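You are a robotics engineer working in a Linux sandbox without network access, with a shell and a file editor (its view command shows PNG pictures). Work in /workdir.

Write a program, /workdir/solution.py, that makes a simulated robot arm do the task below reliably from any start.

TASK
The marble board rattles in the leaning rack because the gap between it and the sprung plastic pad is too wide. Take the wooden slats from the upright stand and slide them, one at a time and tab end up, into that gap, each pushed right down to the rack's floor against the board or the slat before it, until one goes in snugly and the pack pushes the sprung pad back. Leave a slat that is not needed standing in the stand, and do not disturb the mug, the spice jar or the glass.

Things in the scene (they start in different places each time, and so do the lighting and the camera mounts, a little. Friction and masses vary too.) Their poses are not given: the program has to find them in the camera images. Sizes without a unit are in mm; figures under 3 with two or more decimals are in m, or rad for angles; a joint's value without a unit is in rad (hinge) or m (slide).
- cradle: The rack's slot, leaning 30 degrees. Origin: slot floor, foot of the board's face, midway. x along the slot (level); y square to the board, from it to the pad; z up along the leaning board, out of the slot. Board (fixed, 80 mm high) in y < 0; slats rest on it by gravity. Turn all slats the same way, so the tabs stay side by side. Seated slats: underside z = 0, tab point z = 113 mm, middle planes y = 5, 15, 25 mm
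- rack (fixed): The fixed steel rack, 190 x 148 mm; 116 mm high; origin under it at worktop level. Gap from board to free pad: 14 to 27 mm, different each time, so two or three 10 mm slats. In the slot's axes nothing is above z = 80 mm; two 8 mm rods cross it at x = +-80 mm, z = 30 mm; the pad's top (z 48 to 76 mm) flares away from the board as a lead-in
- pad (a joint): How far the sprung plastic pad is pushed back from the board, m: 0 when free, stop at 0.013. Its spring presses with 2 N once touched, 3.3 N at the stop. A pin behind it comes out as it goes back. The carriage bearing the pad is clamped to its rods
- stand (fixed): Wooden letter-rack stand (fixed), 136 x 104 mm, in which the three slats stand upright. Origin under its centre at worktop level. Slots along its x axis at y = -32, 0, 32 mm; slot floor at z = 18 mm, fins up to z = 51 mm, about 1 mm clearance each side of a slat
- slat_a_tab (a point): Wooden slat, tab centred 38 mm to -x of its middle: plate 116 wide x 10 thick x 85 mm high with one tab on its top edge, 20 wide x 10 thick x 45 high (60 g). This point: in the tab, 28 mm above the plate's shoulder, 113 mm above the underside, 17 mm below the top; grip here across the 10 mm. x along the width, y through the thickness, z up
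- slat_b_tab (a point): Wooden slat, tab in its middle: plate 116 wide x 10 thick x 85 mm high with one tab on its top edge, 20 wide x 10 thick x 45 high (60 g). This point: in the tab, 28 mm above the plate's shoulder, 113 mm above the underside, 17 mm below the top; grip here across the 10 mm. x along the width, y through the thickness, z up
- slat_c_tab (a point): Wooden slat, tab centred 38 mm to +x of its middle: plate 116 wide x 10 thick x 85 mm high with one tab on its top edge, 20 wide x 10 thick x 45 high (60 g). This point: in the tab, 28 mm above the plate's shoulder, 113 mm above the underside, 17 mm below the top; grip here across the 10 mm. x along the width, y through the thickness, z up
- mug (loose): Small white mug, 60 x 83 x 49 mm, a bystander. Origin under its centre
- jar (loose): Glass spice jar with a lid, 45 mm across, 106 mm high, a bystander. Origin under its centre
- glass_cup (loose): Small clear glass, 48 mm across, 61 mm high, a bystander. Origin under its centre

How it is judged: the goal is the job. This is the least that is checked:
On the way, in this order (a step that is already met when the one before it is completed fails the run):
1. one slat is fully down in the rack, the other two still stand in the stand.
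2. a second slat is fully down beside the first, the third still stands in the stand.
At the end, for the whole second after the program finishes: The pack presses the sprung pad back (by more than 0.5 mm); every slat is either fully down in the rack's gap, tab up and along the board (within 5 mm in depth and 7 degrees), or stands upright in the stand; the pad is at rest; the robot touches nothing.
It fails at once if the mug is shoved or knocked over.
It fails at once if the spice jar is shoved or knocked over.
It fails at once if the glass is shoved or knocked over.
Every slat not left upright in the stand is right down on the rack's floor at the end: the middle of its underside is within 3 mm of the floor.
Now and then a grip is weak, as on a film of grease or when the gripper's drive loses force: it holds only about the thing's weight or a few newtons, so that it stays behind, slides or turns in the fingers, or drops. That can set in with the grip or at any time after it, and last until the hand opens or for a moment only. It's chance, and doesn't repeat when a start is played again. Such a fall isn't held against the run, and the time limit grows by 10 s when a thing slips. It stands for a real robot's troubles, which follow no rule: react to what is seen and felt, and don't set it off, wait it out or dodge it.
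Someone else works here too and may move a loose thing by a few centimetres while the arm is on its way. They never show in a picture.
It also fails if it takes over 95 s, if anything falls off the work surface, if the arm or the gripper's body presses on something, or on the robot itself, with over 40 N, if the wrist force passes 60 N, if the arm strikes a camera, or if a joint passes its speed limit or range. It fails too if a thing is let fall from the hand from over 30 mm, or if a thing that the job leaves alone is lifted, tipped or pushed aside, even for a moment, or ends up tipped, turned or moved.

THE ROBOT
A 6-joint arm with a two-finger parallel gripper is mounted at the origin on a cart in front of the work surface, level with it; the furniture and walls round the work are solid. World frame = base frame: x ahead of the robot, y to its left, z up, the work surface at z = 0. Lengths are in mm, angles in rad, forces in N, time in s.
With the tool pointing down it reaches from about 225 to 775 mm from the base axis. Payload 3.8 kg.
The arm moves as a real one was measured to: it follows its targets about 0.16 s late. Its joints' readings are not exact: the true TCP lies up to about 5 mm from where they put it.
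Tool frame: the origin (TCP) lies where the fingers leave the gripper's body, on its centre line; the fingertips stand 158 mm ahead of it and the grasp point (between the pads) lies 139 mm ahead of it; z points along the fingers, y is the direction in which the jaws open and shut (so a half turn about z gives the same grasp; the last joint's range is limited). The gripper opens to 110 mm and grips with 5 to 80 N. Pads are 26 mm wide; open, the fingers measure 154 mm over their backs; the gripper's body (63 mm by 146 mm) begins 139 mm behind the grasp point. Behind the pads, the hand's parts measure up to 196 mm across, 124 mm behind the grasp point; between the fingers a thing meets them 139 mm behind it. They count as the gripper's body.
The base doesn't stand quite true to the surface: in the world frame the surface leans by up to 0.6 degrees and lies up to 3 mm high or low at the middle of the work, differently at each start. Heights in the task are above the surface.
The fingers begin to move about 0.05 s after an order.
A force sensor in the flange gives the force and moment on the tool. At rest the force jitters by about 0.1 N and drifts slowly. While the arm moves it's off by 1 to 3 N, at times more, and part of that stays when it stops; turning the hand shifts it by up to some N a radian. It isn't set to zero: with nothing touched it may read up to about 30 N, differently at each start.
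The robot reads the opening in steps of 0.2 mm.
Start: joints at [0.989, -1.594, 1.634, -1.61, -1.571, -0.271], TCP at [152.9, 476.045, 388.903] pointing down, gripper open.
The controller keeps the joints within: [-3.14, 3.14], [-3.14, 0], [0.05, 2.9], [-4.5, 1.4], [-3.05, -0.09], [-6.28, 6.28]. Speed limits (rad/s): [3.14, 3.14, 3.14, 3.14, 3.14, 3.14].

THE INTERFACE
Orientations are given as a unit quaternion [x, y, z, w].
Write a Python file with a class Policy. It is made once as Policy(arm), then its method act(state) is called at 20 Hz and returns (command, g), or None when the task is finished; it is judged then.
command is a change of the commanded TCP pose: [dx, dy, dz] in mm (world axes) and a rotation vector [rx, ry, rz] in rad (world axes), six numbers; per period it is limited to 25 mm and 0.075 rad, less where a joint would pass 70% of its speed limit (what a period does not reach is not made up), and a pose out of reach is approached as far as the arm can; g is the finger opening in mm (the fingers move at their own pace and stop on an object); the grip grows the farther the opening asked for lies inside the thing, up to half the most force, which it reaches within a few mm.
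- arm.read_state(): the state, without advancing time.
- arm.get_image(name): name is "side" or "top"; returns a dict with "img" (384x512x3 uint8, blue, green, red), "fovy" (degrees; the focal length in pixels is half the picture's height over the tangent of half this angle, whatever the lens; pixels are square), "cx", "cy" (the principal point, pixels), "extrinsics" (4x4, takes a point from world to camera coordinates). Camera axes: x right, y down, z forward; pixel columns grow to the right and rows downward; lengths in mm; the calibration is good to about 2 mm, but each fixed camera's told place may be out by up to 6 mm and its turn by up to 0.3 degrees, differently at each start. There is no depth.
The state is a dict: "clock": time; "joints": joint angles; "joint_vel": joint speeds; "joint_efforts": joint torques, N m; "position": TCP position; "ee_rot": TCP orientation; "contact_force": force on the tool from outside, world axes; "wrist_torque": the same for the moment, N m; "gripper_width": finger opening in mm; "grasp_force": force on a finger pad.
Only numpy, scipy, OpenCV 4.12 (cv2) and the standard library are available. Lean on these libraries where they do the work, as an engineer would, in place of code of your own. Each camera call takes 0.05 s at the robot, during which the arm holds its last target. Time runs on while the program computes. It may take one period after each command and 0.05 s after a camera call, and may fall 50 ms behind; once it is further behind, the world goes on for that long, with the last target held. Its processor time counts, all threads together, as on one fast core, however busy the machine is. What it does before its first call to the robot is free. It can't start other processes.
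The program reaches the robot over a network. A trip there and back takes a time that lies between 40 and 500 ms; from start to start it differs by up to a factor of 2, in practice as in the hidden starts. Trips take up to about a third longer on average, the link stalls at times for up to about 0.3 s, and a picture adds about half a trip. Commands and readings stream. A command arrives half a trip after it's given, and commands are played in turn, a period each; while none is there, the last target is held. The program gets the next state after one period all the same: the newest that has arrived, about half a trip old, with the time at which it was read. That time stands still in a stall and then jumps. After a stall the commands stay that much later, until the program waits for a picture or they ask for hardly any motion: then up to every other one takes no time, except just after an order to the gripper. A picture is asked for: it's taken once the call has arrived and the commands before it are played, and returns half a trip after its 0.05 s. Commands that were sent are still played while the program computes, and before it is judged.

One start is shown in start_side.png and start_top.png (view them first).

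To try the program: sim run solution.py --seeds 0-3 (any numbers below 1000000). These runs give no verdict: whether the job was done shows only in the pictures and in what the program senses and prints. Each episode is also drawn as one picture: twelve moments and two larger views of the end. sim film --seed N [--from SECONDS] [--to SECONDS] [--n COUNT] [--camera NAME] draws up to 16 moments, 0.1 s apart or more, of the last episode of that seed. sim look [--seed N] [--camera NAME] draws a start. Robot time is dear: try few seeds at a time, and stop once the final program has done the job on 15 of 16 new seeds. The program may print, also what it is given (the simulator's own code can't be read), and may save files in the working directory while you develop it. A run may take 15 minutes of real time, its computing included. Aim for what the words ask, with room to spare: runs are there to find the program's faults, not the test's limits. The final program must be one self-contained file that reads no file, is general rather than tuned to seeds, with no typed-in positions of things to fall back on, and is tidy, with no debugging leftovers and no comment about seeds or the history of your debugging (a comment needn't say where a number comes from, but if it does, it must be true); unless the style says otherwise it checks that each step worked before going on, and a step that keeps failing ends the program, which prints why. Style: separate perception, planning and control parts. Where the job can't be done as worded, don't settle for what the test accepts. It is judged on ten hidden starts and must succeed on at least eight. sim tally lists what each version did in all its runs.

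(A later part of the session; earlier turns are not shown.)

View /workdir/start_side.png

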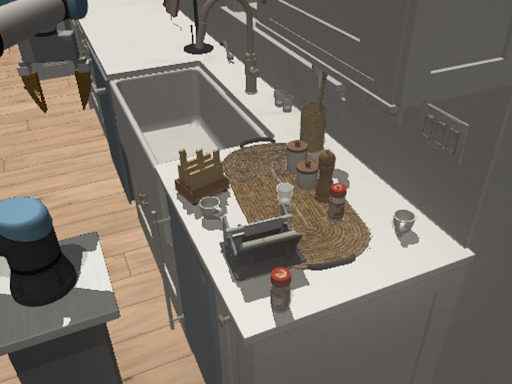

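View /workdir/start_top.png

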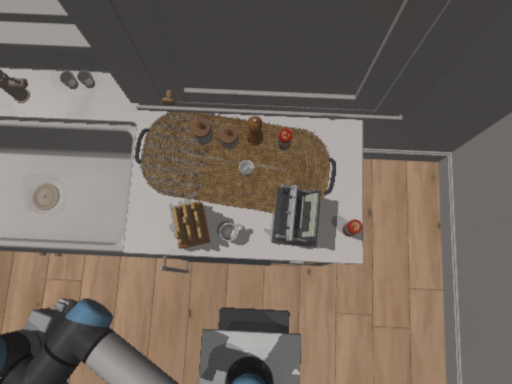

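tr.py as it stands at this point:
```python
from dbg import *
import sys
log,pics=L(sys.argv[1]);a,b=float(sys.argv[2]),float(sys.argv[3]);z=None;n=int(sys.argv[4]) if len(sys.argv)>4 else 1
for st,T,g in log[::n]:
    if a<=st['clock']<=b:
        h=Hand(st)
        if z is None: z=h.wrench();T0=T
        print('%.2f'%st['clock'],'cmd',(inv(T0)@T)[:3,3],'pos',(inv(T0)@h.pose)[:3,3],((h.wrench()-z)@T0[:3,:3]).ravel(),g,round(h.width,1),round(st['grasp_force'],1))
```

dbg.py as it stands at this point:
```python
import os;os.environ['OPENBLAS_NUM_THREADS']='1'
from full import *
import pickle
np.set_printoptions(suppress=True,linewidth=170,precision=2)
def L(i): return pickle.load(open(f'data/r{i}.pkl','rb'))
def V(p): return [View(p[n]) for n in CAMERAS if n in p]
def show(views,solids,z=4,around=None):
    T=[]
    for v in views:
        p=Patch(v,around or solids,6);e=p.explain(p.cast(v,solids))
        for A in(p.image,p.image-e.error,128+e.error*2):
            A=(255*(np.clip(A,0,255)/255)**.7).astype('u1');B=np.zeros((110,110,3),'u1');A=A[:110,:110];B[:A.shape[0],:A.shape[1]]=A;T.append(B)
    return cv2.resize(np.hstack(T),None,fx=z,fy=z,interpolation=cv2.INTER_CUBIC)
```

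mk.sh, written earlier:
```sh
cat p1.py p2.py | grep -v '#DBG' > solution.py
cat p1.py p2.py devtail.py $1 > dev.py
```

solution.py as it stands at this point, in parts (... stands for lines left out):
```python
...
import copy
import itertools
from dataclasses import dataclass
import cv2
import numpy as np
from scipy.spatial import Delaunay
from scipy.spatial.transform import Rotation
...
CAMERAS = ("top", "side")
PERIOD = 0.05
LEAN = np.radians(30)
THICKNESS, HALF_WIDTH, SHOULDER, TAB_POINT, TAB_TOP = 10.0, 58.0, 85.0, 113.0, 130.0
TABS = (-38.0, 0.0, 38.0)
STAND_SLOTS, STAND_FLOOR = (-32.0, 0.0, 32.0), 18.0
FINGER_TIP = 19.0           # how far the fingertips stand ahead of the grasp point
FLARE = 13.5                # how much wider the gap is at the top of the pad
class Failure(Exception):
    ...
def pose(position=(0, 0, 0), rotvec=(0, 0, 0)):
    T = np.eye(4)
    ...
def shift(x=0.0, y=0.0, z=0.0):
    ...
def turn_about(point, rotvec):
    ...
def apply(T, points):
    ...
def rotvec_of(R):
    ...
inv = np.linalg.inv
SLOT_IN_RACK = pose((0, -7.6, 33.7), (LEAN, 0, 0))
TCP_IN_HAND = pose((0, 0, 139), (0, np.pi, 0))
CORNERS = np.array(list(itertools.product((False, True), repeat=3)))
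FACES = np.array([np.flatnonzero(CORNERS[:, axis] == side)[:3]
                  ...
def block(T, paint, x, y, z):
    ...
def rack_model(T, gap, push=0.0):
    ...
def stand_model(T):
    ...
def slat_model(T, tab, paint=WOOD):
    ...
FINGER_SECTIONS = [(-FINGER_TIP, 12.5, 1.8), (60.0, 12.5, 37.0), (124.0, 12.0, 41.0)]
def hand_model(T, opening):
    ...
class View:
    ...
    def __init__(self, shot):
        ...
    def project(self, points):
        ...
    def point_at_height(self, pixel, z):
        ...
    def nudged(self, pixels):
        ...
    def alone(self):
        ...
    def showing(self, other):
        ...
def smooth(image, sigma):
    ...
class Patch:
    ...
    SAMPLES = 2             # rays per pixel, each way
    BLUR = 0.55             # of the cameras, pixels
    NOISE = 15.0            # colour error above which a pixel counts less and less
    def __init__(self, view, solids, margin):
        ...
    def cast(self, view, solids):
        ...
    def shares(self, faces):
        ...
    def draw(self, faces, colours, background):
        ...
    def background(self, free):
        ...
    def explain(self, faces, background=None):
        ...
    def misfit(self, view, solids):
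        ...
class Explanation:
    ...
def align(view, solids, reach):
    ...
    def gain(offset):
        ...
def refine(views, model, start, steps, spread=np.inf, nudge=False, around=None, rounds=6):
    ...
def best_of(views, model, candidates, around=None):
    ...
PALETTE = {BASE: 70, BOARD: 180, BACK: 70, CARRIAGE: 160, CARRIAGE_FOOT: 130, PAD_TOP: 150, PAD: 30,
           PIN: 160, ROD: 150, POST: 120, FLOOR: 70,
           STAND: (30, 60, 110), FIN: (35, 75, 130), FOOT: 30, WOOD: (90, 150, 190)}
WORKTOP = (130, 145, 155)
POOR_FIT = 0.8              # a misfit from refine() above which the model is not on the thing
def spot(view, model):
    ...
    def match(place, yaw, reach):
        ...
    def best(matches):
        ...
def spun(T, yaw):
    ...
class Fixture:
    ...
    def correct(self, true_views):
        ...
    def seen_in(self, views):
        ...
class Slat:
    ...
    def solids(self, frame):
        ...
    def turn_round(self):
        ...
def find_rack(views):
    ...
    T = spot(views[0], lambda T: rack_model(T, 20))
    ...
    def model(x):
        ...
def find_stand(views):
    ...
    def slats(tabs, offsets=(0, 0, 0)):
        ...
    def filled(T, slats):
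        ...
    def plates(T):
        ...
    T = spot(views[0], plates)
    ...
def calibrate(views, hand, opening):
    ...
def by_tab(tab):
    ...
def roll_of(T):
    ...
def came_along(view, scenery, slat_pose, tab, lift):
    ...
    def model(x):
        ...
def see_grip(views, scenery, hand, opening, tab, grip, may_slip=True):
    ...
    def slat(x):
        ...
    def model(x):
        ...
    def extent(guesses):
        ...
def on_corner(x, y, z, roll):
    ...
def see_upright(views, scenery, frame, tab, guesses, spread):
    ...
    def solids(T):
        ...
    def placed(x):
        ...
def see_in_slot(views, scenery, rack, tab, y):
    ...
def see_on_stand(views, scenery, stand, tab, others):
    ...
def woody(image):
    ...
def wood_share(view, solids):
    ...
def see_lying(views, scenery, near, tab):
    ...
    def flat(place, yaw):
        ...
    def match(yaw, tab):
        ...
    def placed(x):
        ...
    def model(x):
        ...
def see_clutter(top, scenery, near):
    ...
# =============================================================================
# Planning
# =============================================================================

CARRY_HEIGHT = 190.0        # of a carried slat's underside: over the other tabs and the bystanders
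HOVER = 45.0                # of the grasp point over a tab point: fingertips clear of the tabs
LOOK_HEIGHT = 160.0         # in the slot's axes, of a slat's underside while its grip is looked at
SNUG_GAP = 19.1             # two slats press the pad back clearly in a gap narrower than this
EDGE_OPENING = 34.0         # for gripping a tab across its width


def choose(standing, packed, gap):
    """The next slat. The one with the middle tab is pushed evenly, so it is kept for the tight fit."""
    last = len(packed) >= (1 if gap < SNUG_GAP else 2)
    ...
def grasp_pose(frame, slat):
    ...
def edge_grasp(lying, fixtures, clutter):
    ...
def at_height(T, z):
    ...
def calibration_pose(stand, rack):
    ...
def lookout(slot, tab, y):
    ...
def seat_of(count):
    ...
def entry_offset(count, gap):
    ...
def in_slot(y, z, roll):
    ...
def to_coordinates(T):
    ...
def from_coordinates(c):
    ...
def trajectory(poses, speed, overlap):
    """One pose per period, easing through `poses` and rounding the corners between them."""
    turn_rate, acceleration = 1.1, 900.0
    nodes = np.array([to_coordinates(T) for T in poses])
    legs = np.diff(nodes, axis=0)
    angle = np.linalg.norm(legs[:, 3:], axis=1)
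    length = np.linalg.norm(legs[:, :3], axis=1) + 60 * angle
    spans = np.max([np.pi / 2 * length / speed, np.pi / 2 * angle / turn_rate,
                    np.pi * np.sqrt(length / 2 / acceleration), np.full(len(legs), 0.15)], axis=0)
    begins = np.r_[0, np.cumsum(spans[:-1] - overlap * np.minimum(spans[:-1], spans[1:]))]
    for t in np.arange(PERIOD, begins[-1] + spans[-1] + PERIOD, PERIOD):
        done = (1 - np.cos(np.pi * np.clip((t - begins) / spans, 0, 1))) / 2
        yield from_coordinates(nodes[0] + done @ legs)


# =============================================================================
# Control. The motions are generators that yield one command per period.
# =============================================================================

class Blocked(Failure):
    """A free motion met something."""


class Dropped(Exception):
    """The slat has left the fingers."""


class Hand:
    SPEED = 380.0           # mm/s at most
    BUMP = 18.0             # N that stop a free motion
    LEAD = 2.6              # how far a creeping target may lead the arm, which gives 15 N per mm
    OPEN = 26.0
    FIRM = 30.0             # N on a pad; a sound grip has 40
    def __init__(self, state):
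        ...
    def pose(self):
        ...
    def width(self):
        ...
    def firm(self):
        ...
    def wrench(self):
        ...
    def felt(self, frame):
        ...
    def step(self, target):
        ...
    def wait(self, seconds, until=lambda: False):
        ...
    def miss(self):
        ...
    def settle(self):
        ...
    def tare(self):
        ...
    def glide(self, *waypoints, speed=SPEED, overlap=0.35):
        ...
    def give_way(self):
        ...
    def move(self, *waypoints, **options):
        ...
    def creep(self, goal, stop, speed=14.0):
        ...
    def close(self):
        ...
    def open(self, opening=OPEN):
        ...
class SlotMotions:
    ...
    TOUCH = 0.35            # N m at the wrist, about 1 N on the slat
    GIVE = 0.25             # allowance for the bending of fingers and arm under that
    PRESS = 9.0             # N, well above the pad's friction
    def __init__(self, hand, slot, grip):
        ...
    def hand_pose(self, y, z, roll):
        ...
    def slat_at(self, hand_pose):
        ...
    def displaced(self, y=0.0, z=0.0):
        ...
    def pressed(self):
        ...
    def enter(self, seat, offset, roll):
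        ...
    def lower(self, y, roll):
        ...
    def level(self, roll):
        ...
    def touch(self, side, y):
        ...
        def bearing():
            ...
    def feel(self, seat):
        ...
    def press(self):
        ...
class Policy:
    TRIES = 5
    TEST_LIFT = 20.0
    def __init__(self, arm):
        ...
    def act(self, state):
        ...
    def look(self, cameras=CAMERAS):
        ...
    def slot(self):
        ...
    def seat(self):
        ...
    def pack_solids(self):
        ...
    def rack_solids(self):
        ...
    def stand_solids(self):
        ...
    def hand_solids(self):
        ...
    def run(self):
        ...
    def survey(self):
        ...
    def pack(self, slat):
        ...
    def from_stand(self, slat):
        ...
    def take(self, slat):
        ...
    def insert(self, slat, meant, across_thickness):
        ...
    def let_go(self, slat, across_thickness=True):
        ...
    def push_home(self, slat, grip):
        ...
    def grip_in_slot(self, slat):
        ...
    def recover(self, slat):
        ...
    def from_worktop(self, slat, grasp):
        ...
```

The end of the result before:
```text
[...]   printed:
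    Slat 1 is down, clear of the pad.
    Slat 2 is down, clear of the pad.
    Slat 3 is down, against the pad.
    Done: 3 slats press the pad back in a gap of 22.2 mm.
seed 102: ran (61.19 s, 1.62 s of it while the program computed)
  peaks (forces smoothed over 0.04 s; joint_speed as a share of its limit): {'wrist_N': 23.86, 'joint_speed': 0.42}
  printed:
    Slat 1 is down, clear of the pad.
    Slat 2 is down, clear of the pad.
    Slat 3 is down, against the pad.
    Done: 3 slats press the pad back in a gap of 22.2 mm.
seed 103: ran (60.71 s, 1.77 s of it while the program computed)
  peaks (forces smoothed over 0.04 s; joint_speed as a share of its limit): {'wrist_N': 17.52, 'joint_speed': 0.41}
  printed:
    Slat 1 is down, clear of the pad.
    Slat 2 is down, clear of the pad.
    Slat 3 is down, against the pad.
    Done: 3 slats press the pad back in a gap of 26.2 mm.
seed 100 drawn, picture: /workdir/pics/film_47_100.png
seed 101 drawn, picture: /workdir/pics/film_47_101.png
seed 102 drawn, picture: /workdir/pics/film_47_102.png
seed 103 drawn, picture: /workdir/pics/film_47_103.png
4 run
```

```bash
cd /workdir; sim run solution.py --seeds 104-109 | grep -v -e printed -e drawn; cat > fin.py <<'E'
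import cv2,glob,sys,numpy as np,os
R=[]
for s in sys.argv[1:]:
    im=cv2.imread(max(glob.glob(f'pics/film_*_{s}.png'),key=os.path.getmtime))[675:]
    t=np.vstack([cv2.resize(im[180:320,180:440],None,fx=1.8,fy=1.8,interpolation=2),cv2.resize(im[150:350,780:1040],None,fx=1.8,fy=1.8,interpolation=2)]);cv2.putText(t,s,(5,22),0,.8,(0,0,255),2);R.append(t)
while len(R)%4:R.append(R[0]*0)
cv2.imwrite('z1.png',np.vstack([np.hstack(R[k:k+4]) for k in range(0,len(R),4)]))
E
python3 fin.py 100 101 102 103 104 105 106 107
```

View /workdir/z1.png

```text
seed 104: ran (64.09 s, 1.81 s of it while the program computed)
  peaks (forces smoothed over 0.04 s; joint_speed as a share of its limit): {'wrist_N': 21.99, 'joint_speed': 0.42}
    Slat 1 is down, clear of the pad.
    Slat 2 is down, clear of the pad.
    Slat 3 is down, against the pad.
    Done: 3 slats press the pad back in a gap of 24.3 mm.
seed 105: ran (64.55 s, 1.69 s of it while the program computed)
  peaks (forces smoothed over 0.04 s; joint_speed as a share of its limit): {'wrist_N': 22.01, 'joint_speed': 0.43}
    Slat 1 is down, clear of the pad.
    The grip on the slat is poor; taking it again.
    Slat 2 is down, clear of the pad.
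    Slat 3 is down, against the pad.
    Done: 3 slats press the pad back in a gap of 22.1 mm.
seed 106: ran (69.24 s, 2.23 s of it while the program computed)
  peaks (forces smoothed over 0.04 s; joint_speed as a share of its limit): {'wrist_N': 17.05, 'joint_speed': 0.41}
    Slat 1 is down, clear of the pad.
    The grip on the slat is poor; taking it again.
    Slat 2 is down, against the pad.
    Slat 3 is down, against the pad.
    Done: 3 slats press the pad back in a gap of 20.5 mm.
seed 107: ran (43.44 s, 1.4 s of it while the program computed)
  peaks (forces smoothed over 0.04 s; joint_speed as a share of its limit): {'wrist_N': 23.69, 'joint_speed': 0.38}
    Slat 1 is down, clear of the pad.
    Slat 2 is down, against the pad.
    Done: 2 slats press the pad back in a gap of 14.5 mm.
seed 108: ran (61.8 s, 1.43 s of it while the program computed)
  peaks (forces smoothed over 0.04 s; joint_speed as a share of its limit): {'wrist_N': 18.08, 'joint_speed': 0.39}
    Slat 1 is down, clear of the pad.
    Slat 2 is down, clear of the pad.
    Slat 3 is down, against the pad.
    Done: 3 slats press the pad back in a gap of 23.2 mm.
seed 109: ran (65.09 s, 1.82 s of it while the program computed)
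  peaks (forces smoothed over 0.04 s; joint_speed as a share of its limit): {'wrist_N': 22.25, 'joint_speed': 0.42}
    The grip on the slat is poor; taking it again.
    Slat 1 is down, clear of the pad.
    Slat 2 is down, against the pad.
    Slat 3 is down, against the pad.
    Done: 3 slats press the pad back in a gap of 19.1 mm.
6 run
```

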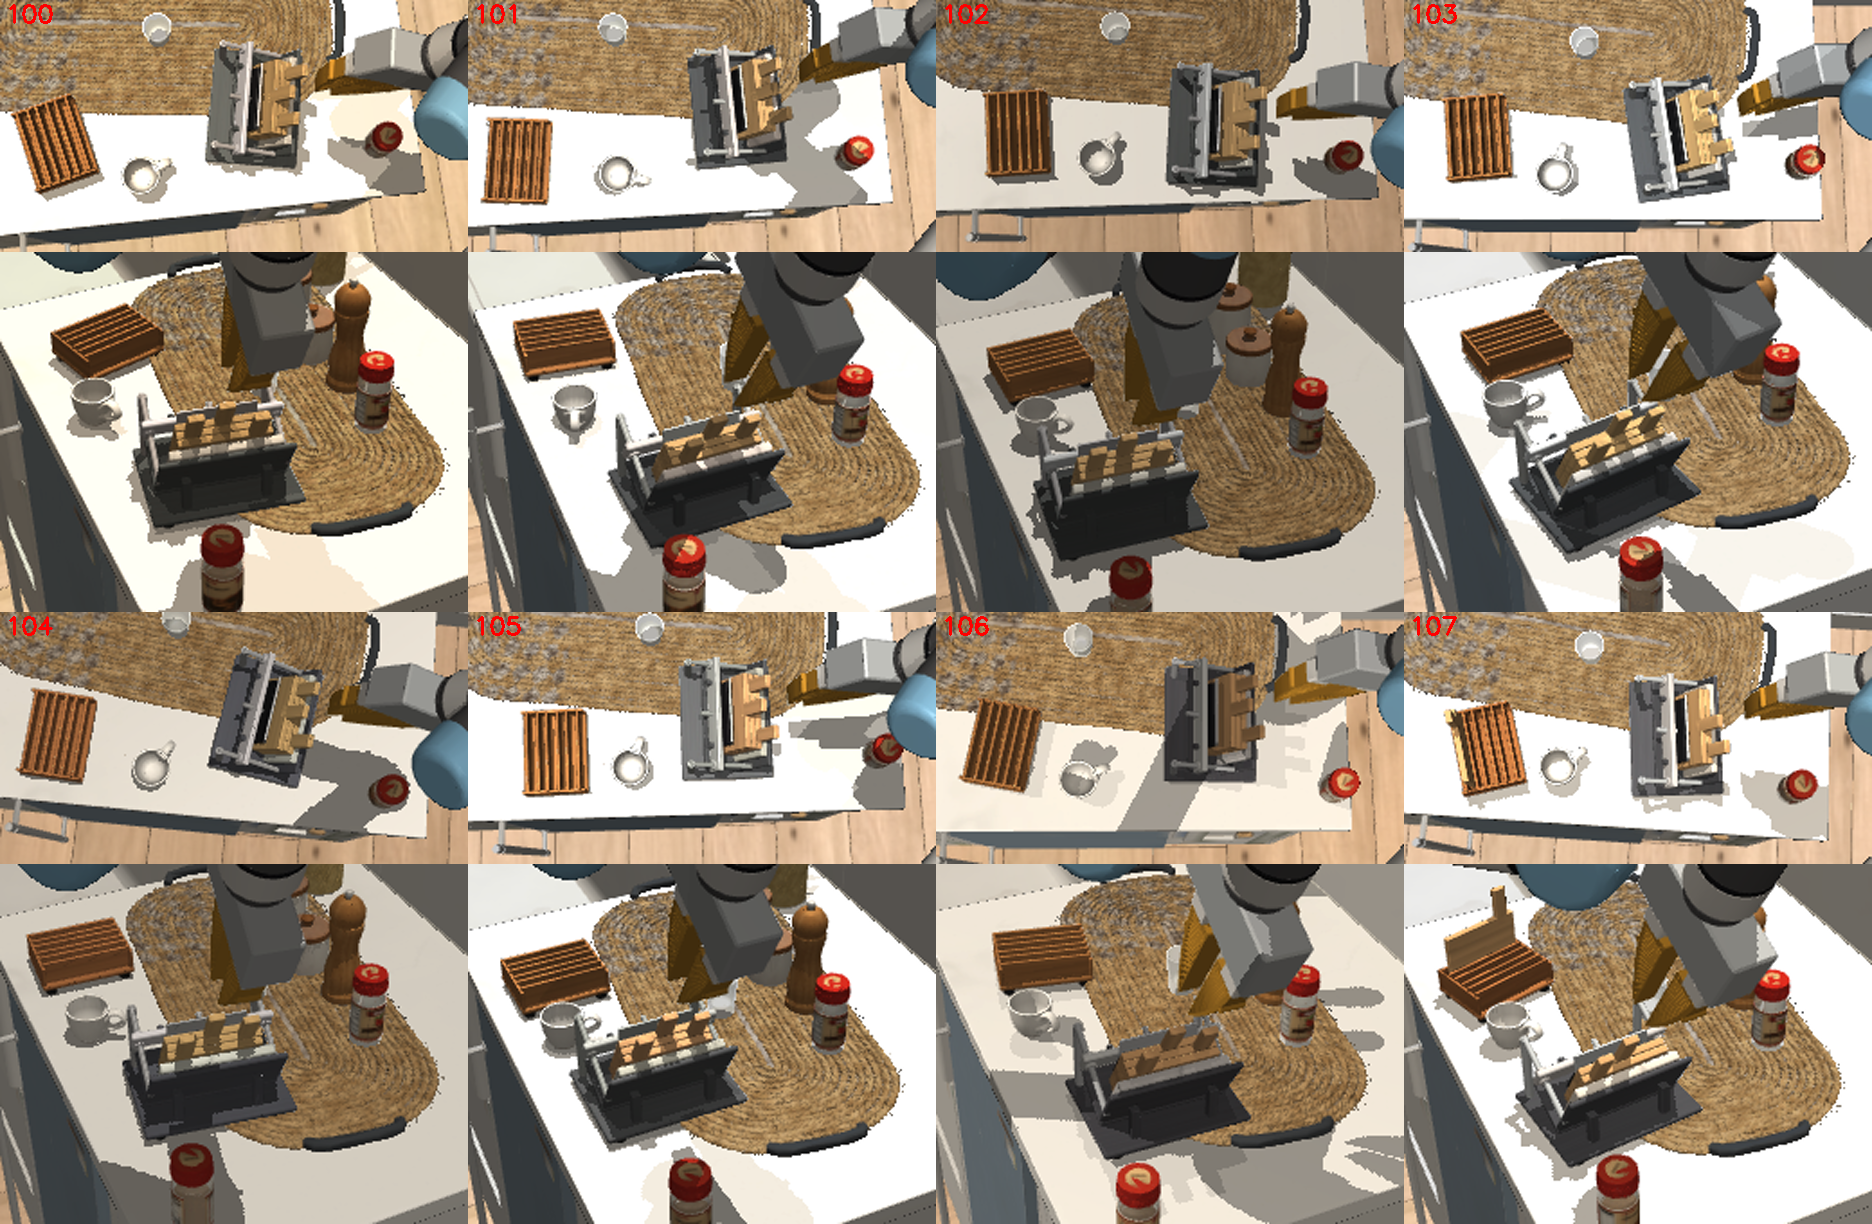

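```bash
cd /workdir; python3 - <<'E'
s=open('p2.py').read()
s=s.replace("SNUG_GAP = 19.1             # two slats press the pad back clearly in a gap narrower than this","SNUG_GAP = 19.3             # below this, two slats press the pad back by 0.5 mm with some to spare")
s=s.replace("# how far a creeping target may lead the arm, which gives 15 N per mm","# how far a creeping target may lead the arm; a blocked mm is about 15 N")
open('p2.py','w').write(s)
E
sh mk.sh; grep -n -i -e seed -e dbg -e 'open(.*r' solution.py | grep -v 'hand.open\|def open'; sim run solution.py --seeds 200-207 | grep -v -e printed -e drawn; python3 fin.py 200 201 202 203 204 205 206 207
```

View /workdir/z1.png

```text
seed 200: ran (64.97 s, 1.44 s of it while the program computed)
  peaks (forces smoothed over 0.04 s; joint_speed as a share of its limit): {'wrist_N': 20.96, 'joint_speed': 0.42}
    Slat 1 is down, clear of the pad.
    Slat 2 is down, against the pad.
    Slat 3 is down, against the pad.
    Done: 3 slats press the pad back in a gap of 20.1 mm.
seed 201: ran (44.35 s, 1.38 s of it while the program computed)
  peaks (forces smoothed over 0.04 s; joint_speed as a share of its limit): {'wrist_N': 19.12, 'joint_speed': 0.42}
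    Slat 1 is down, clear of the pad.
    Slat 2 is down, against the pad.
    Done: 2 slats press the pad back in a gap of 16.8 mm.
seed 202: ran (76.65 s, 1.8 s of it while the program computed)
  peaks (forces smoothed over 0.04 s; joint_speed as a share of its limit): {'wrist_N': 19.8, 'joint_speed': 0.39}
    The slat is not surely down; gripping it to push it home.
    Slat 1 is down, clear of the pad.
    The grip on the slat is poor; taking it again.
    Slat 2 is down, clear of the pad.
    Slat 3 is down, against the pad.
    Done: 3 slats press the pad back in a gap of 22.2 mm.
seed 203: ran (64.63 s, 1.59 s of it while the program computed)
  peaks (forces smoothed over 0.04 s; joint_speed as a share of its limit): {'wrist_N': 22.44, 'joint_speed': 0.42}
    Slat 1 is down, clear of the pad.
    Slat 2 is down, clear of the pad.
    Slat 3 is down, against the pad.
    Done: 3 slats press the pad back in a gap of 23.0 mm.
seed 204: ran (59.73 s, 1.74 s of it while the program computed)
  peaks (forces smoothed over 0.04 s; joint_speed as a share of its limit): {'wrist_N': 17.72, 'joint_speed': 0.41}
    Slat 1 is down, clear of the pad.
    Slat 2 is down, against the pad.
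    Slat 3 is down, against the pad.
    Done: 3 slats press the pad back in a gap of 21.0 mm.
seed 205: ran (68.52 s, 2.06 s of it while the program computed)
  peaks (forces smoothed over 0.04 s; joint_speed as a share of its limit): {'wrist_N': 17.29, 'joint_speed': 0.41}
    The grip on the slat is poor; taking it again.
    Slat 1 is down, clear of the pad.
    Slat 2 is down, clear of the pad.
    Slat 3 is down, against the pad.
    Done: 3 slats press the pad back in a gap of 25.2 mm.
seed 206: ran (27.86 s, 1.98 s of it while the program computed)
  peaks (forces smoothed over 0.04 s; joint_speed as a share of its limit): {'wrist_N': 50.42, 'joint_speed': 0.4}
    The slat is not surely down; gripping it to push it home.
    Stopped: the hand met something on its way
seed 207: stopped at 95.01 s: out of time (95.01 s, 3.59 s of it while the program computed)
  peaks (forces smoothed over 0.04 s; joint_speed as a share of its limit): {'wrist_N': 26.36, 'joint_speed': 0.42}
    Slat 1 is down, clear of the pad.
    Slat 2 is down, against the pad.
    The slat is not surely down; gripping it to push it home.
    The slat is not surely down; gripping it to push it home.
    The slat is not surely down; gripping it to push it home.
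    The slat is not surely down; gripping it to push it home.
    The slat is not surely down; gripping it to push it home.
8 run
```

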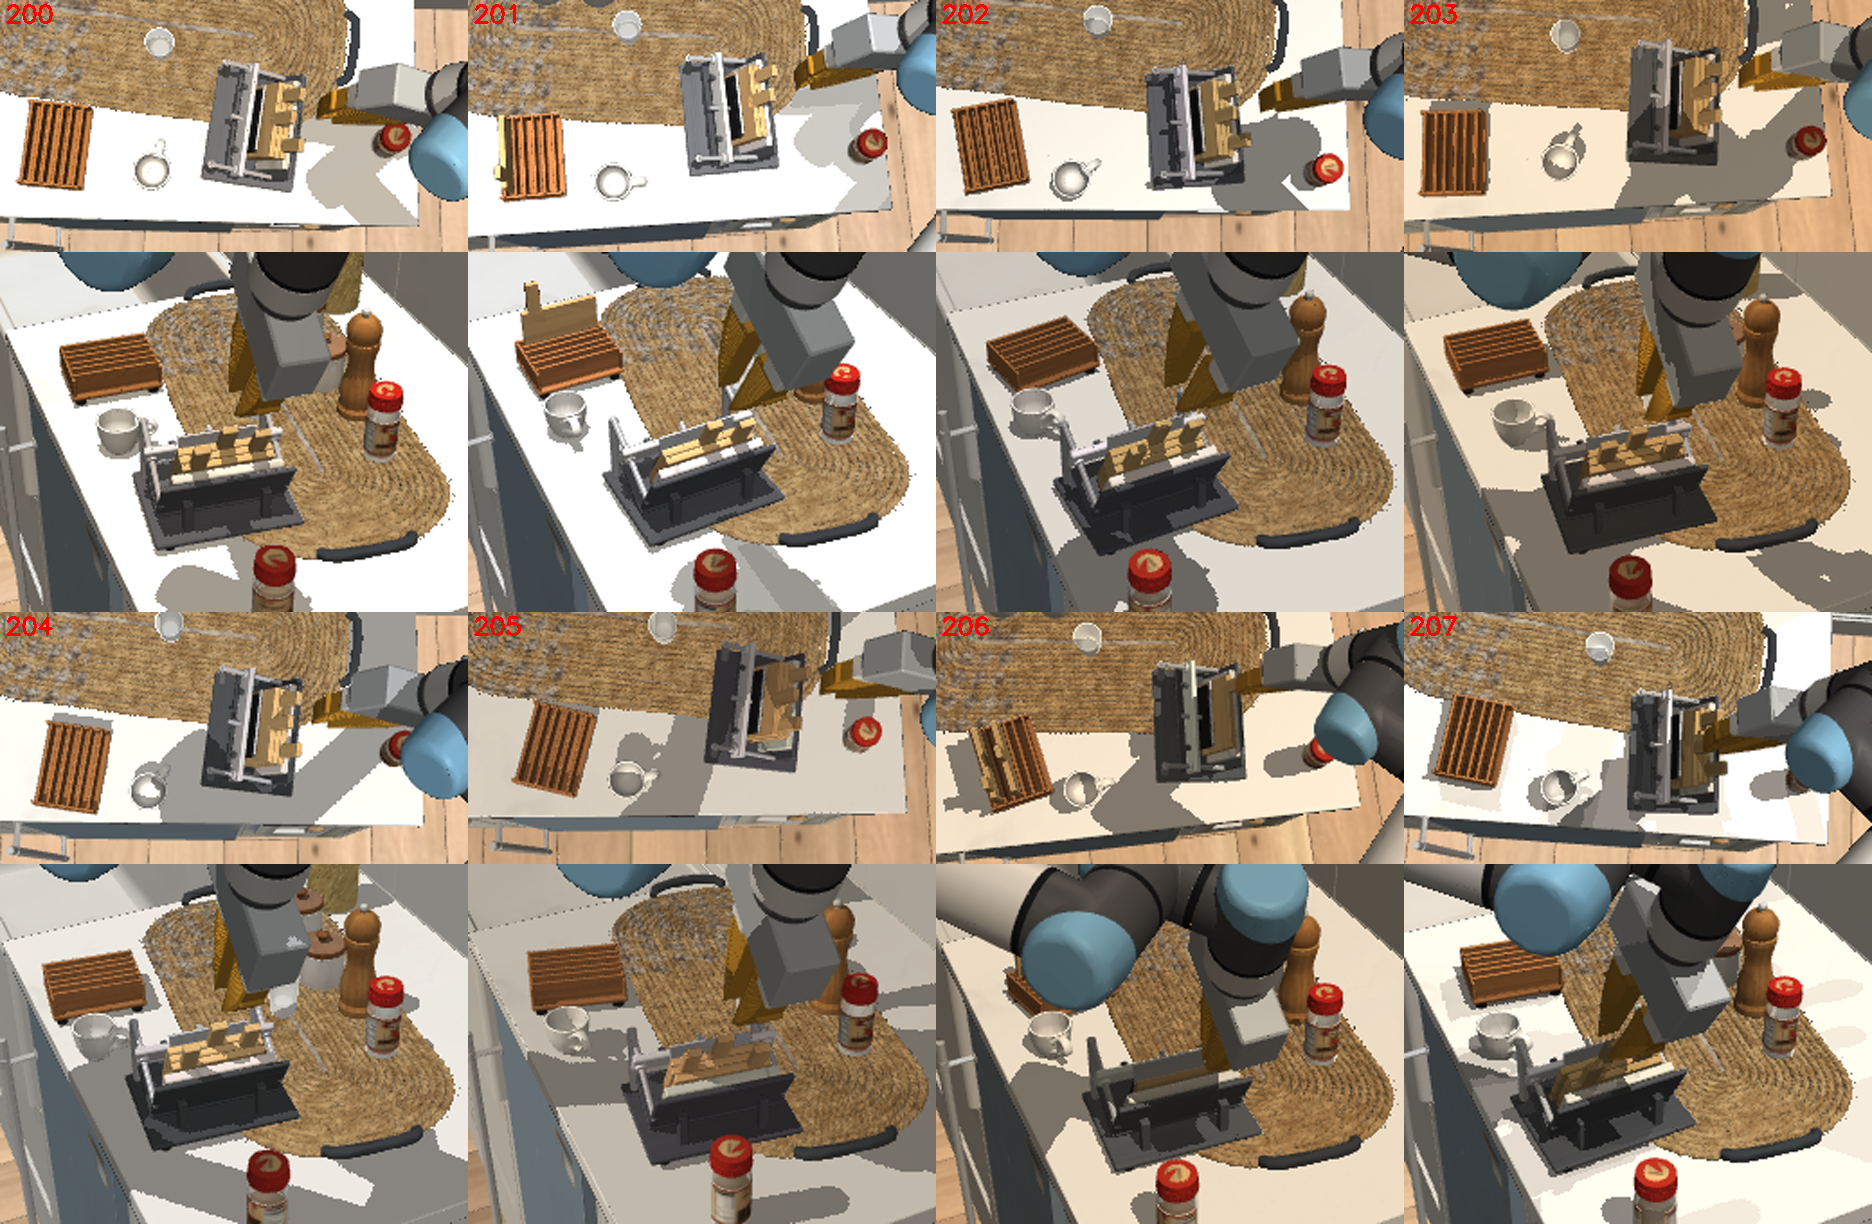

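```bash
cd /workdir; cat > inj4.py <<'E'
def gis(s,slat):
    raise Failure('dev stop')
    yield
_P.grip_in_slot=gis
E
sh mk.sh inj4.py; sim run dev.py --seeds 206,207 | grep -v -e printed -e drawn
```

```text
seed 206: ran (24.02 s, 1.52 s of it while the program computed)
  peaks (forces smoothed over 0.04 s; joint_speed as a share of its limit): {'wrist_N': 16.83, 'joint_speed': 0.4}
      0.0 id 278345
      4.3 gap 15.86 cal 0.19 rack [ 548.18 -107.23   -6.99] stand [514.84 205.62  -8.8 ]
      8.6 along 1.04 1.2
     11.7 held [ 1.13  0.85 -1.19 -0.25  0.71] 0.57 0.26
     19.7 felt 7.52 None 40.0
     20.5 press True 1.93 [-1.57  1.16 11.12] 40.0
     22.2 upright [2.32 4.99 9.53] [ 0.02 -6.13  0.  ] 0.88
     22.2 The slat is not surely down; gripping it to push it home.
     22.2 Stopped: dev stop
seed 207: ran (22.41 s, 1.98 s of it while the program computed)
  peaks (forces smoothed over 0.04 s; joint_speed as a share of its limit): {'wrist_N': 8.93, 'joint_speed': 0.41}
      0.0 id 500085
      4.7 gap 20.81 cal 0.28 rack [ 512.89 -101.69    1.5 ] stand [508.98 228.46  -2.26]
      8.8 along -1.94 1.65
     11.8 held [ 1.15  0.08  2.02 -0.06  0.96] 1.41 0.22
     20.4 upright [-4.21  4.99  2.22] [-0.02  1.54  0.  ] 0.98
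     20.4 The slat is not surely down; gripping it to push it home.
     20.4 Stopped: dev stop
2 run
```

```bash
cd /workdir; python3 tr.py 500085 13 19 4; cp data/r500085.pkl data/r5000851.pkl; cat > inj4.py <<'E'
_g=_P.grip_in_slot
def gis(s,slat):
    if len(s.packed)==2: raise Failure('dev stop')
    return (yield from _g(s,slat))
_P.grip_in_slot=gis
E
sh mk.sh inj4.py; sim run dev.py --seeds 207 | grep -v -e printed -e drawn
cat > ti.py <<'E'
from dbg import *
import full as F,sys
def state(i):
    log,pics=L(i);v0=V(pics[0]);P=Policy(None);P.rack,P.gap=find_rack(v0);P.stand,P.standing=find_stand(v0);p=pics[1]
    c,_=calibrate([a.showing(b) for a,b in zip(v0,V(p))],p['hand'],p['w']);P.rack.correct(c);P.stand.correct(c);return P,pics
def inspections(i):
    P,pics=state(i);seen=[]
    for p in pics[2:]:
        if 'top' in p and p['w']>20:
            q=(inv(P.slot)@p['hand'])[:3,3];k=int(round((q[1]-6)/10));tab=min(TABS,key=lambda t:abs(t-q[0]))
            if q[2]<190 or not 0<=k<3 or k>len(seen): continue
            seen=seen[:k];P.packed=list(seen);yield P,p,tab
            seen.append(Slat(tab,shift(0,5+10*k,1)))
if __name__=='__main__':
  R=[]
  for i in(278345,500085):
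    for P,p,tab in inspections(i): last=(P,list(P.packed),p,tab)
    P,P.packed,p,tab=last;sc=P.rack_solids()+hand_model(p['hand'],p['w']);T=see_in_slot(V(p),sc,P.rack,tab,P.seat)
    for TT in(T,shift(0,P.seat,1)):
        so=slat_model(P.slot@TT,tab,LOOSE_WOOD);R.append(show(P.rack.seen_in(V(p)),sc+so,5,slat_model(P.slot@T,tab))[:290].reshape(290,6,550,3)[:,:,:330].reshape(290,-1,3))
  cv2.imwrite('z1.png',np.vstack(R))
E
python3 ti.py
```

View /workdir/z1.png

```text
13.07 cmd [0. 0. 0.] pos [ 0.06  4.73 11.36] [0. 0. 0. 0. 0. 0.] 0.0 7.9 40.0
13.28 cmd [0. 0. 0.] pos [-0.04  0.63  1.42] [ 0.19  0.13  1.79 -0.04 -0.01 -0.  ] 0.0 7.9 40.0
13.47 cmd [0. 0. 0.] pos [-0.04  0.03  0.09] [-0.72  0.03  1.23 -0.    0.01 -0.  ] 0.0 7.7 40.0
13.68 cmd [ 0.   0.  -2.1] pos [-0.04 -0.03 -0.04] [ 0.02  0.3   1.06  0.   -0.    0.  ] 0.0 7.7 40.0
13.87 cmd [ 0.    0.   -3.66] pos [-0.01 -0.05 -1.06] [-0.24  0.3   1.04  0.01  0.   -0.  ] 0.0 7.7 40.0
14.07 cmd [ 0.    0.   -5.64] pos [-0.03 -0.03 -3.04] [-0.38  0.42  1.57 -0.    0.   -0.  ] 0.0 7.7 40.0
14.28 cmd [ 0.    0.   -7.47] pos [-0.02 -0.04 -4.87] [-0.53  0.34  0.92  0.    0.   -0.01] 0.0 7.7 40.0
14.47 cmd [ 0.  0. -8.] pos [-0.03 -0.03 -6.67] [-0.33  0.35  1.19 -0.   -0.    0.01] 0.0 7.7 40.0
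14.68 cmd [ 0.   0.  -9.7] pos [-0.02 -0.03 -7.94] [-0.94  0.33  2.17 -0.01 -0.   -0.  ] 0.0 7.7 40.0
14.88 cmd [  0.     0.   -11.66] pos [-0.03 -0.04 -9.06] [-0.01  0.66  2.11 -0.01 -0.   -0.01] 0.0 7.7 40.0
15.08 cmd [  0.     0.   -13.68] pos [ -0.04  -0.03 -11.08] [-0.09  0.05  1.93 -0.01 -0.01  0.  ] 0.0 7.7 40.0
15.28 cmd [ -0.    -0.   -15.56] pos [ -0.03  -0.03 -12.96] [-0.3   0.49  1.71  0.   -0.    0.  ] 0.0 7.7 40.0
15.47 cmd [ -0.   0. -16.] pos [ -0.03  -0.03 -14.79] [ 0.14  0.17  1.85 -0.   -0.02  0.  ] 0.0 7.7 40.0
15.68 cmd [ -0.    -0.18 -18.9 ] pos [ -0.03  -0.02 -15.92] [-0.1   0.08  1.75 -0.   -0.   -0.  ] 0.0 7.7 40.0
15.88 cmd [ -0.    -0.68 -27.02] pos [  0.    -0.14 -17.48] [-0.33  0.1   2.04 -0.01  0.01 -0.01] 0.0 7.7 40.0
16.08 cmd [ -0.    -1.39 -38.7 ] pos [  0.01  -0.55 -23.9 ] [ 0.2   0.39  1.35 -0.   -0.01  0.01] 0.0 7.7 40.0
16.27 cmd [  0.    -2.18 -51.56] pos [  0.01  -1.15 -33.81] [ 0.26  0.04  1.61 -0.01 -0.01 -0.  ] 0.0 7.7 40.0
16.35 cmd [  0.    -2.88 -62.98] pos [  0.01  -1.44 -38.35] [-0.08  0.21  1.09 -0.01 -0.01 -0.  ] 0.0 7.7 40.0
16.68 cmd [ -0.    -3.36 -70.64] pos [ -0.05  -2.16 -51.17] [-0.3   0.33  1.95  0.   -0.    0.  ] 0.0 7.7 40.0
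16.88 cmd [  0.   -3.5 -73. ] pos [  0.01  -2.66 -58.37] [-0.38  0.14  1.25 -0.02  0.01 -0.01] 0.0 7.7 40.0
17.07 cmd [  0.   -3.5 -73. ] pos [ -0.04  -3.18 -67.36] [-0.28  0.36  0.47  0.01 -0.01  0.01] 0.0 7.7 40.0
17.27 cmd [  0.   -3.5 -74.4] pos [ -0.05  -3.44 -72.04] [-0.43  0.15  1.6  -0.02  0.01  0.  ] 0.0 7.7 40.0
17.47 cmd [  0.    -3.5  -76.01] pos [ -0.02  -3.52 -73.41] [-1.25  0.84  1.28 -0.01  0.02 -0.01] 0.0 7.7 40.0
17.68 cmd [  0.    -3.5  -77.99] pos [ -0.03  -3.52 -75.39] [-0.48  0.19  1.57 -0.    0.01 -0.  ] 0.0 7.7 40.0
17.88 cmd [  0.    -3.5  -79.77] pos [ -0.02  -3.54 -77.17] [-0.62  0.94  2.35  0.01  0.01  0.  ] 0.0 7.7 40.0
18.07 cmd [  0.    -3.5  -81.33] pos [  0.04  -3.62 -78.73] [-1.27  0.68  5.82  0.    0.08 -0.  ] 0.0 7.7 40.0
18.28 cmd [  0.    -3.5  -82.94] pos [  0.08  -3.68 -80.34] [-1.5  -0.03  6.77 -0.    0.12 -0.01] 0.0 7.7 40.0
18.48 cmd [  0.    -3.5  -84.33] pos [  0.11  -3.72 -81.73] [-1.8   0.73  7.97  0.01  0.14 -0.  ] 0.0 7.7 40.0
18.68 cmd [  0.   -3.5 -85. ] pos [  0.15  -3.77 -83.1 ] [-2.14  0.23  9.62  0.    0.15 -0.01] 0.0 7.7 40.0
18.88 cmd [  0.17  -3.8  -83.96] pos [  0.18  -3.8  -84.12] [-2.37  0.61 10.55 -0.    0.15 -0.01] 26.0 7.7 40.0
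seed 207: ran (66.62 s, 1.9 s of it while the program computed)
  peaks (forces smoothed over 0.04 s; joint_speed as a share of its limit): {'wrist_N': 17.1, 'joint_speed': 0.42}
      0.0 id 500085
      4.4 gap 20.81 cal 0.28 rack [ 513.05 -101.71    1.25] stand [509.15 228.52  -2.57]
      8.5 along -1.92 1.64
     11.6 held [ 1.13  0.23  1.99 -0.2   1.19] 1.5 0.21
     19.6 felt 7.72 None 40.0
     20.3 press True 2.65 [-2.74  1.8   9.1 ] 40.0
     22.0 upright [-3.7   4.99  2.28] [-0.02  1.47  0.  ] 0.98
     22.0 Slat 1 is down, clear of the pad.
     27.0 along 1.63 1.75
     30.1 held [ 1.    0.43  0.5  -0.59  0.21] 0.73 0.31
     38.6 felt 14.71 -0.19 40.0
     39.6 press True 0.56 [-2.35  0.25  9.32] 40.0
     41.3 upright [-1.58 15.   -2.27] [ 0.01 -0.2   0.  ] 0.96
     41.3 Slat 2 is down, against the pad.
     46.6 along 19.76 1.31
     49.1 grip 9.82 1.71
     49.1 The grip on the slat is poor; taking it again.
     50.8 along -0.41 1.48
     54.2 held [0.97 0.4  0.87 1.02 1.73] 1.83 0.29
     62.2 felt 24.35 -0.25 40.0
     62.9 press True 2.65 [-2.51 -0.08  9.72] 40.01
     64.7 upright [-4.35 25.    1.63] [-0.    1.77  0.  ] 0.96
     64.7 Slat 3 is down, against the pad.
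     64.7 Done: 3 slats press the pad back in a gap of 20.8 mm.
1 run
upright [2.32 4.99 9.53] [ 0.02 -6.13  0.  ] 0.8805460750853242
upright [ 0.02 25.   -0.43] [-0.01 -1.59  0.  ] 0.9548022598870056
```

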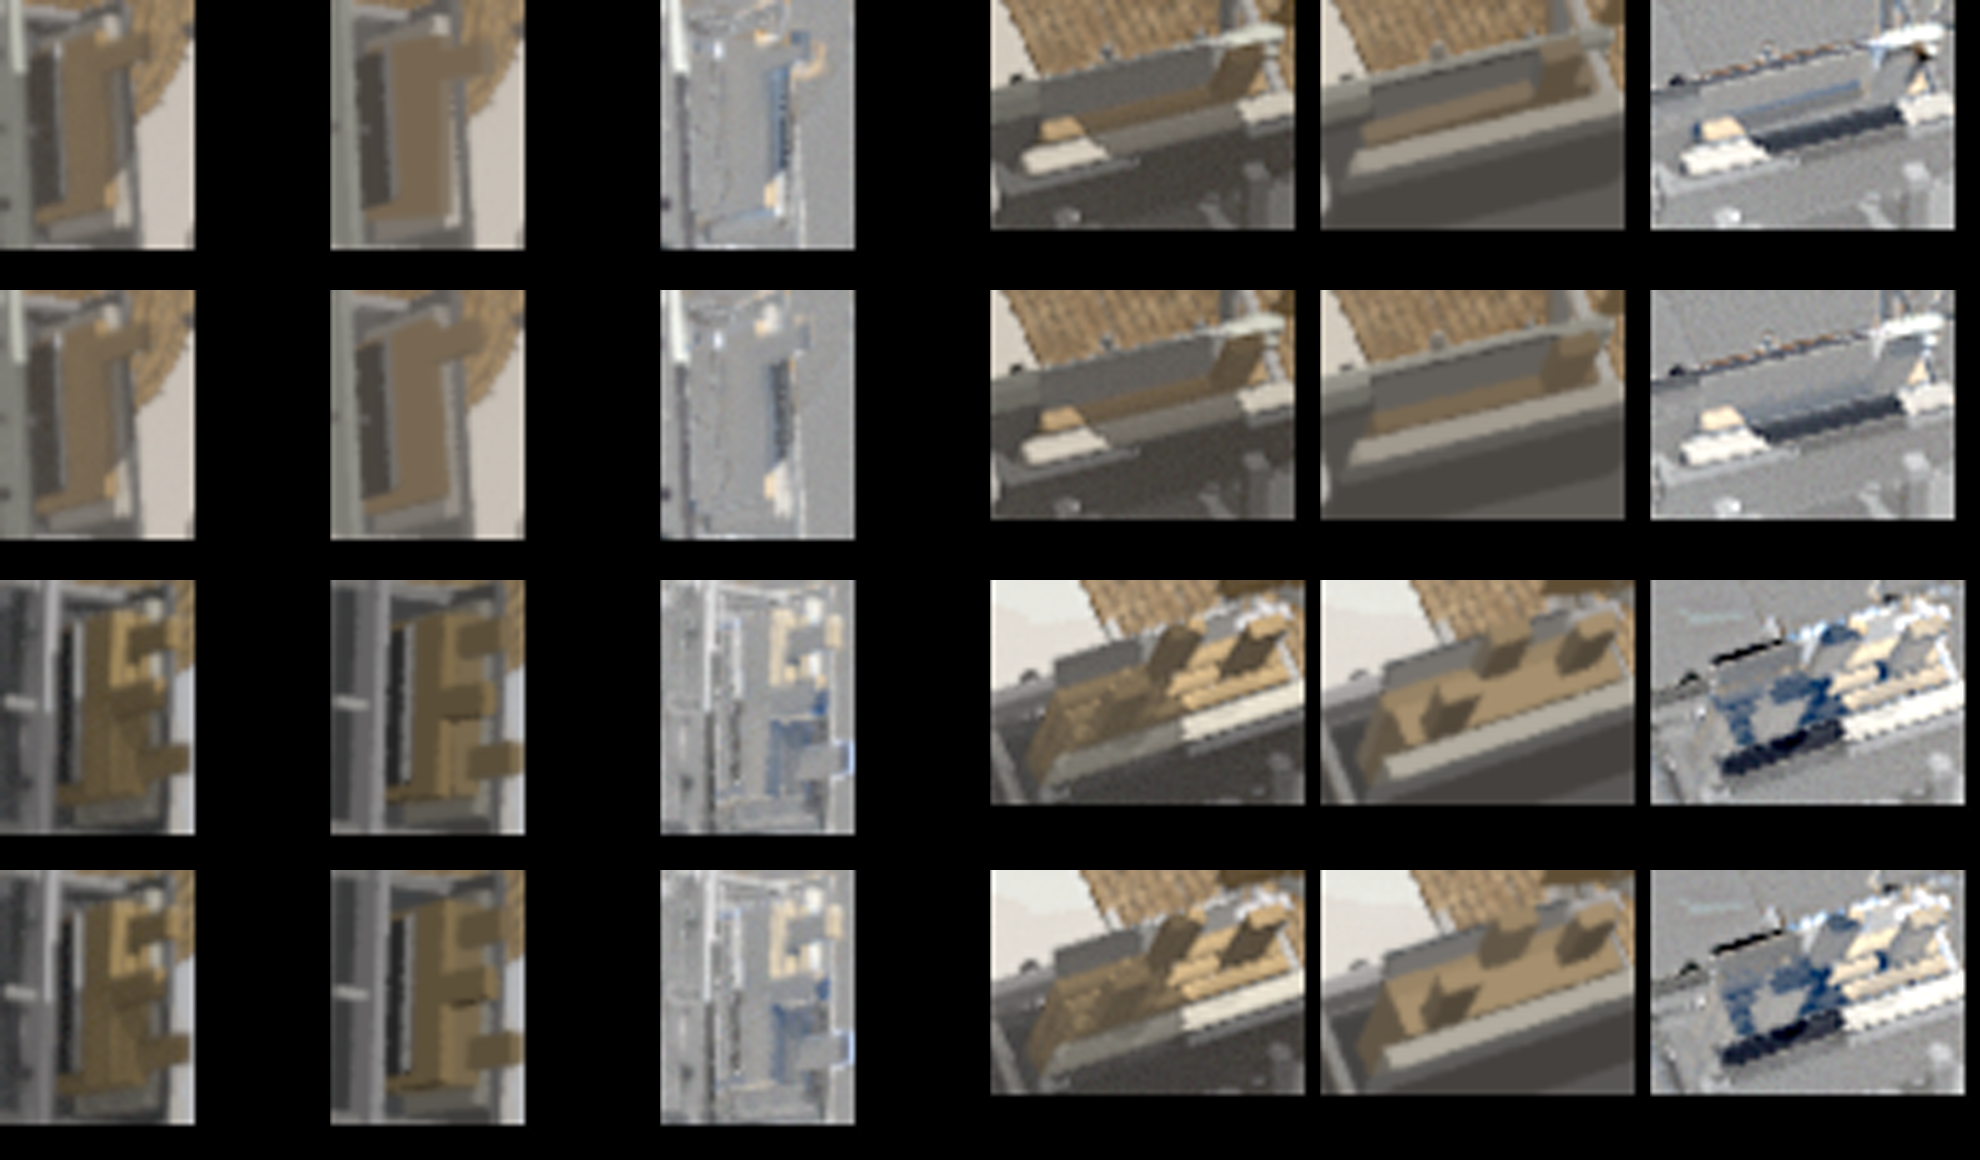

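```bash
cd /workdir; cat > tc.py <<'E'
from ti import *
import glob,copy,io,contextlib
from multiprocessing import Pool
F.print=lambda *a:None
ids=[int(f[6:-4]) for f in glob.glob('data/r*.pkl')]
def feat(im,wc,wl):
    s=im.sum(2,keepdims=True)+20;return (wc*(im/s-1/3)+wl*np.log(s)).astype('f4')
def run(i):
    out=[]
    for P,p,tab in inspections(i):
        sc=P.rack_solids()+hand_model(p['hand'],p['w']);row=[]
        for wc,wl in((0,0),(600,0),(600,20),(400,35)):
            vs=P.rack.seen_in(V(p))
            if wc:
                for v in vs: v.image,v.backdrop=feat(v.image,wc,wl),feat(v.backdrop,wc,wl)
            F.wood_share=lambda *a:1
            ways=[(z,0) for z in(0,8,18,32,46)]+[(0,r) for r in(-.3,-.14,.14,.3)];g=[(x-13*r,P.seat,z,r) for x in(-8,0,8) for z,r in ways]
            for dz in(0,10):
                T=see_upright(vs,sc,P.slot@shift(z=-dz),tab,g,(5,.05,5,.001,.1));row+=[T[2,3]-dz,np.degrees(roll_of(T))]
        out.append([i,len(P.packed)]+row)
    return out
R=np.array(sum(Pool(4).map(run,ids),[]));np.set_printoptions(precision=1,linewidth=200);print(R[:,1:]);print(R[:,2:].mean(0),'\n',R[:,2:].std(0))
E
python3 tc.py
```

```text
[[ 0.   1.7  1.2  1.9  1.3 -0.   0.9 -0.7  0.7  0.4  1.1 -0.   1.   0.8  1.3  0.9  1.1]
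 [ 1.   1.   0.9  1.1  0.6  1.2  0.6  1.2  0.5  1.1  0.6  1.2  0.5  1.1  0.7  1.2  0.4]
 [ 1.   0.9  0.9  0.9  0.6  1.2  0.6  1.2  0.6  1.2  0.6  1.2  0.5  1.   0.7  1.1  0.5]
 [ 0.   2.3  0.4  2.2  0.6  0.2  0.1  0.   0.2  1.5  0.2  2.   0.3  2.5  0.3  2.5  0.3]
 [ 1.   0.4  0.4  0.5  0.3  1.   0.2  0.8  0.2  1.   0.2  1.   0.1  1.   0.1  1.   0.2]
 [ 2.   0.7  0.2  0.7  0.2  0.8  0.5  0.8  0.5  0.9  0.3  0.9  0.3  0.8  0.1  0.8  0.2]
 [ 0.   2.3  1.5  2.3  1.8 -0.4  0.4 -0.6  0.5  0.   0.7 -0.3  0.7  0.6  0.9  0.6  1. ]
 [ 1.  -2.3  0.  -2.2  0.6 -0.2  0.7  0.1  0.8 -0.5  0.5 -0.2  0.3 -1.8  0.  -1.2 -0.1]
 [ 2.  -0.4 -1.6 -6.6  8.4  0.3  0.5  0.3  0.6  0.6  0.4  0.5  0.4 -0.   0.1 -0.2 -0.1]
 [ 0.   0.8  0.3  0.7  0.2 -0.5  0.1 -0.8  0.1 -0.1  0.1 -0.2  0.2  0.5  0.3  0.6  0.2]
 [ 1.   0.2  0.1  0.   0.1 -0.2  0.2 -0.2  0.1 -0.1  0.2 -0.2  0.2  0.3  0.1  0.4  0.1]
 [ 0.   9.5 -6.1  2.3 -0.3  0.5 -0.7  0.3 -0.6  0.5 -0.9  0.6 -0.7  0.3 -0.9  0.8 -0.9]
 [ 0.   1.5 -0.7  1.8 -0.5  0.9 -0.2  0.7 -0.1  1.  -0.3  0.9 -0.1  1.3 -0.5  1.3 -0.2]
 [ 1.   1.  -0.1  0.4 -0.4  1.  -0.4  0.8 -0.5  0.9 -0.1  0.9 -0.4  1.1  0.2  1.  -0.2]
 [ 0.   0.9  0.6  1.   0.6 -1.   0.3 -0.7  0.7 -0.3  0.5 -0.1  0.7  0.9  0.4  0.7  0.5]
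 [ 0.   0.9  0.8  1.   0.6 -0.9  0.4 -0.6  0.7 -0.3  0.5 -0.1  0.7  0.6  0.3  0.7  0.6]
 [ 1.   0.1  0.4  0.2  0.6  0.8  0.3  1.2  0.3  0.5  0.3  1.1  0.1  0.5  0.1  1.1 -0. ]
 [ 0.   2.2  1.5  2.1  1.4 -0.5  0.3 -0.7  0.2 -0.1  0.5 -0.4  0.6  0.7  0.8  0.7  1. ]]
[1.3 0.  0.6 0.9 0.2 0.3 0.2 0.3 0.5 0.3 0.5 0.3 0.7 0.3 0.8 0.3] 
 [2.3 1.7 2.  1.9 0.7 0.4 0.7 0.4 0.6 0.4 0.7 0.4 0.8 0.5 0.7 0.5]
```

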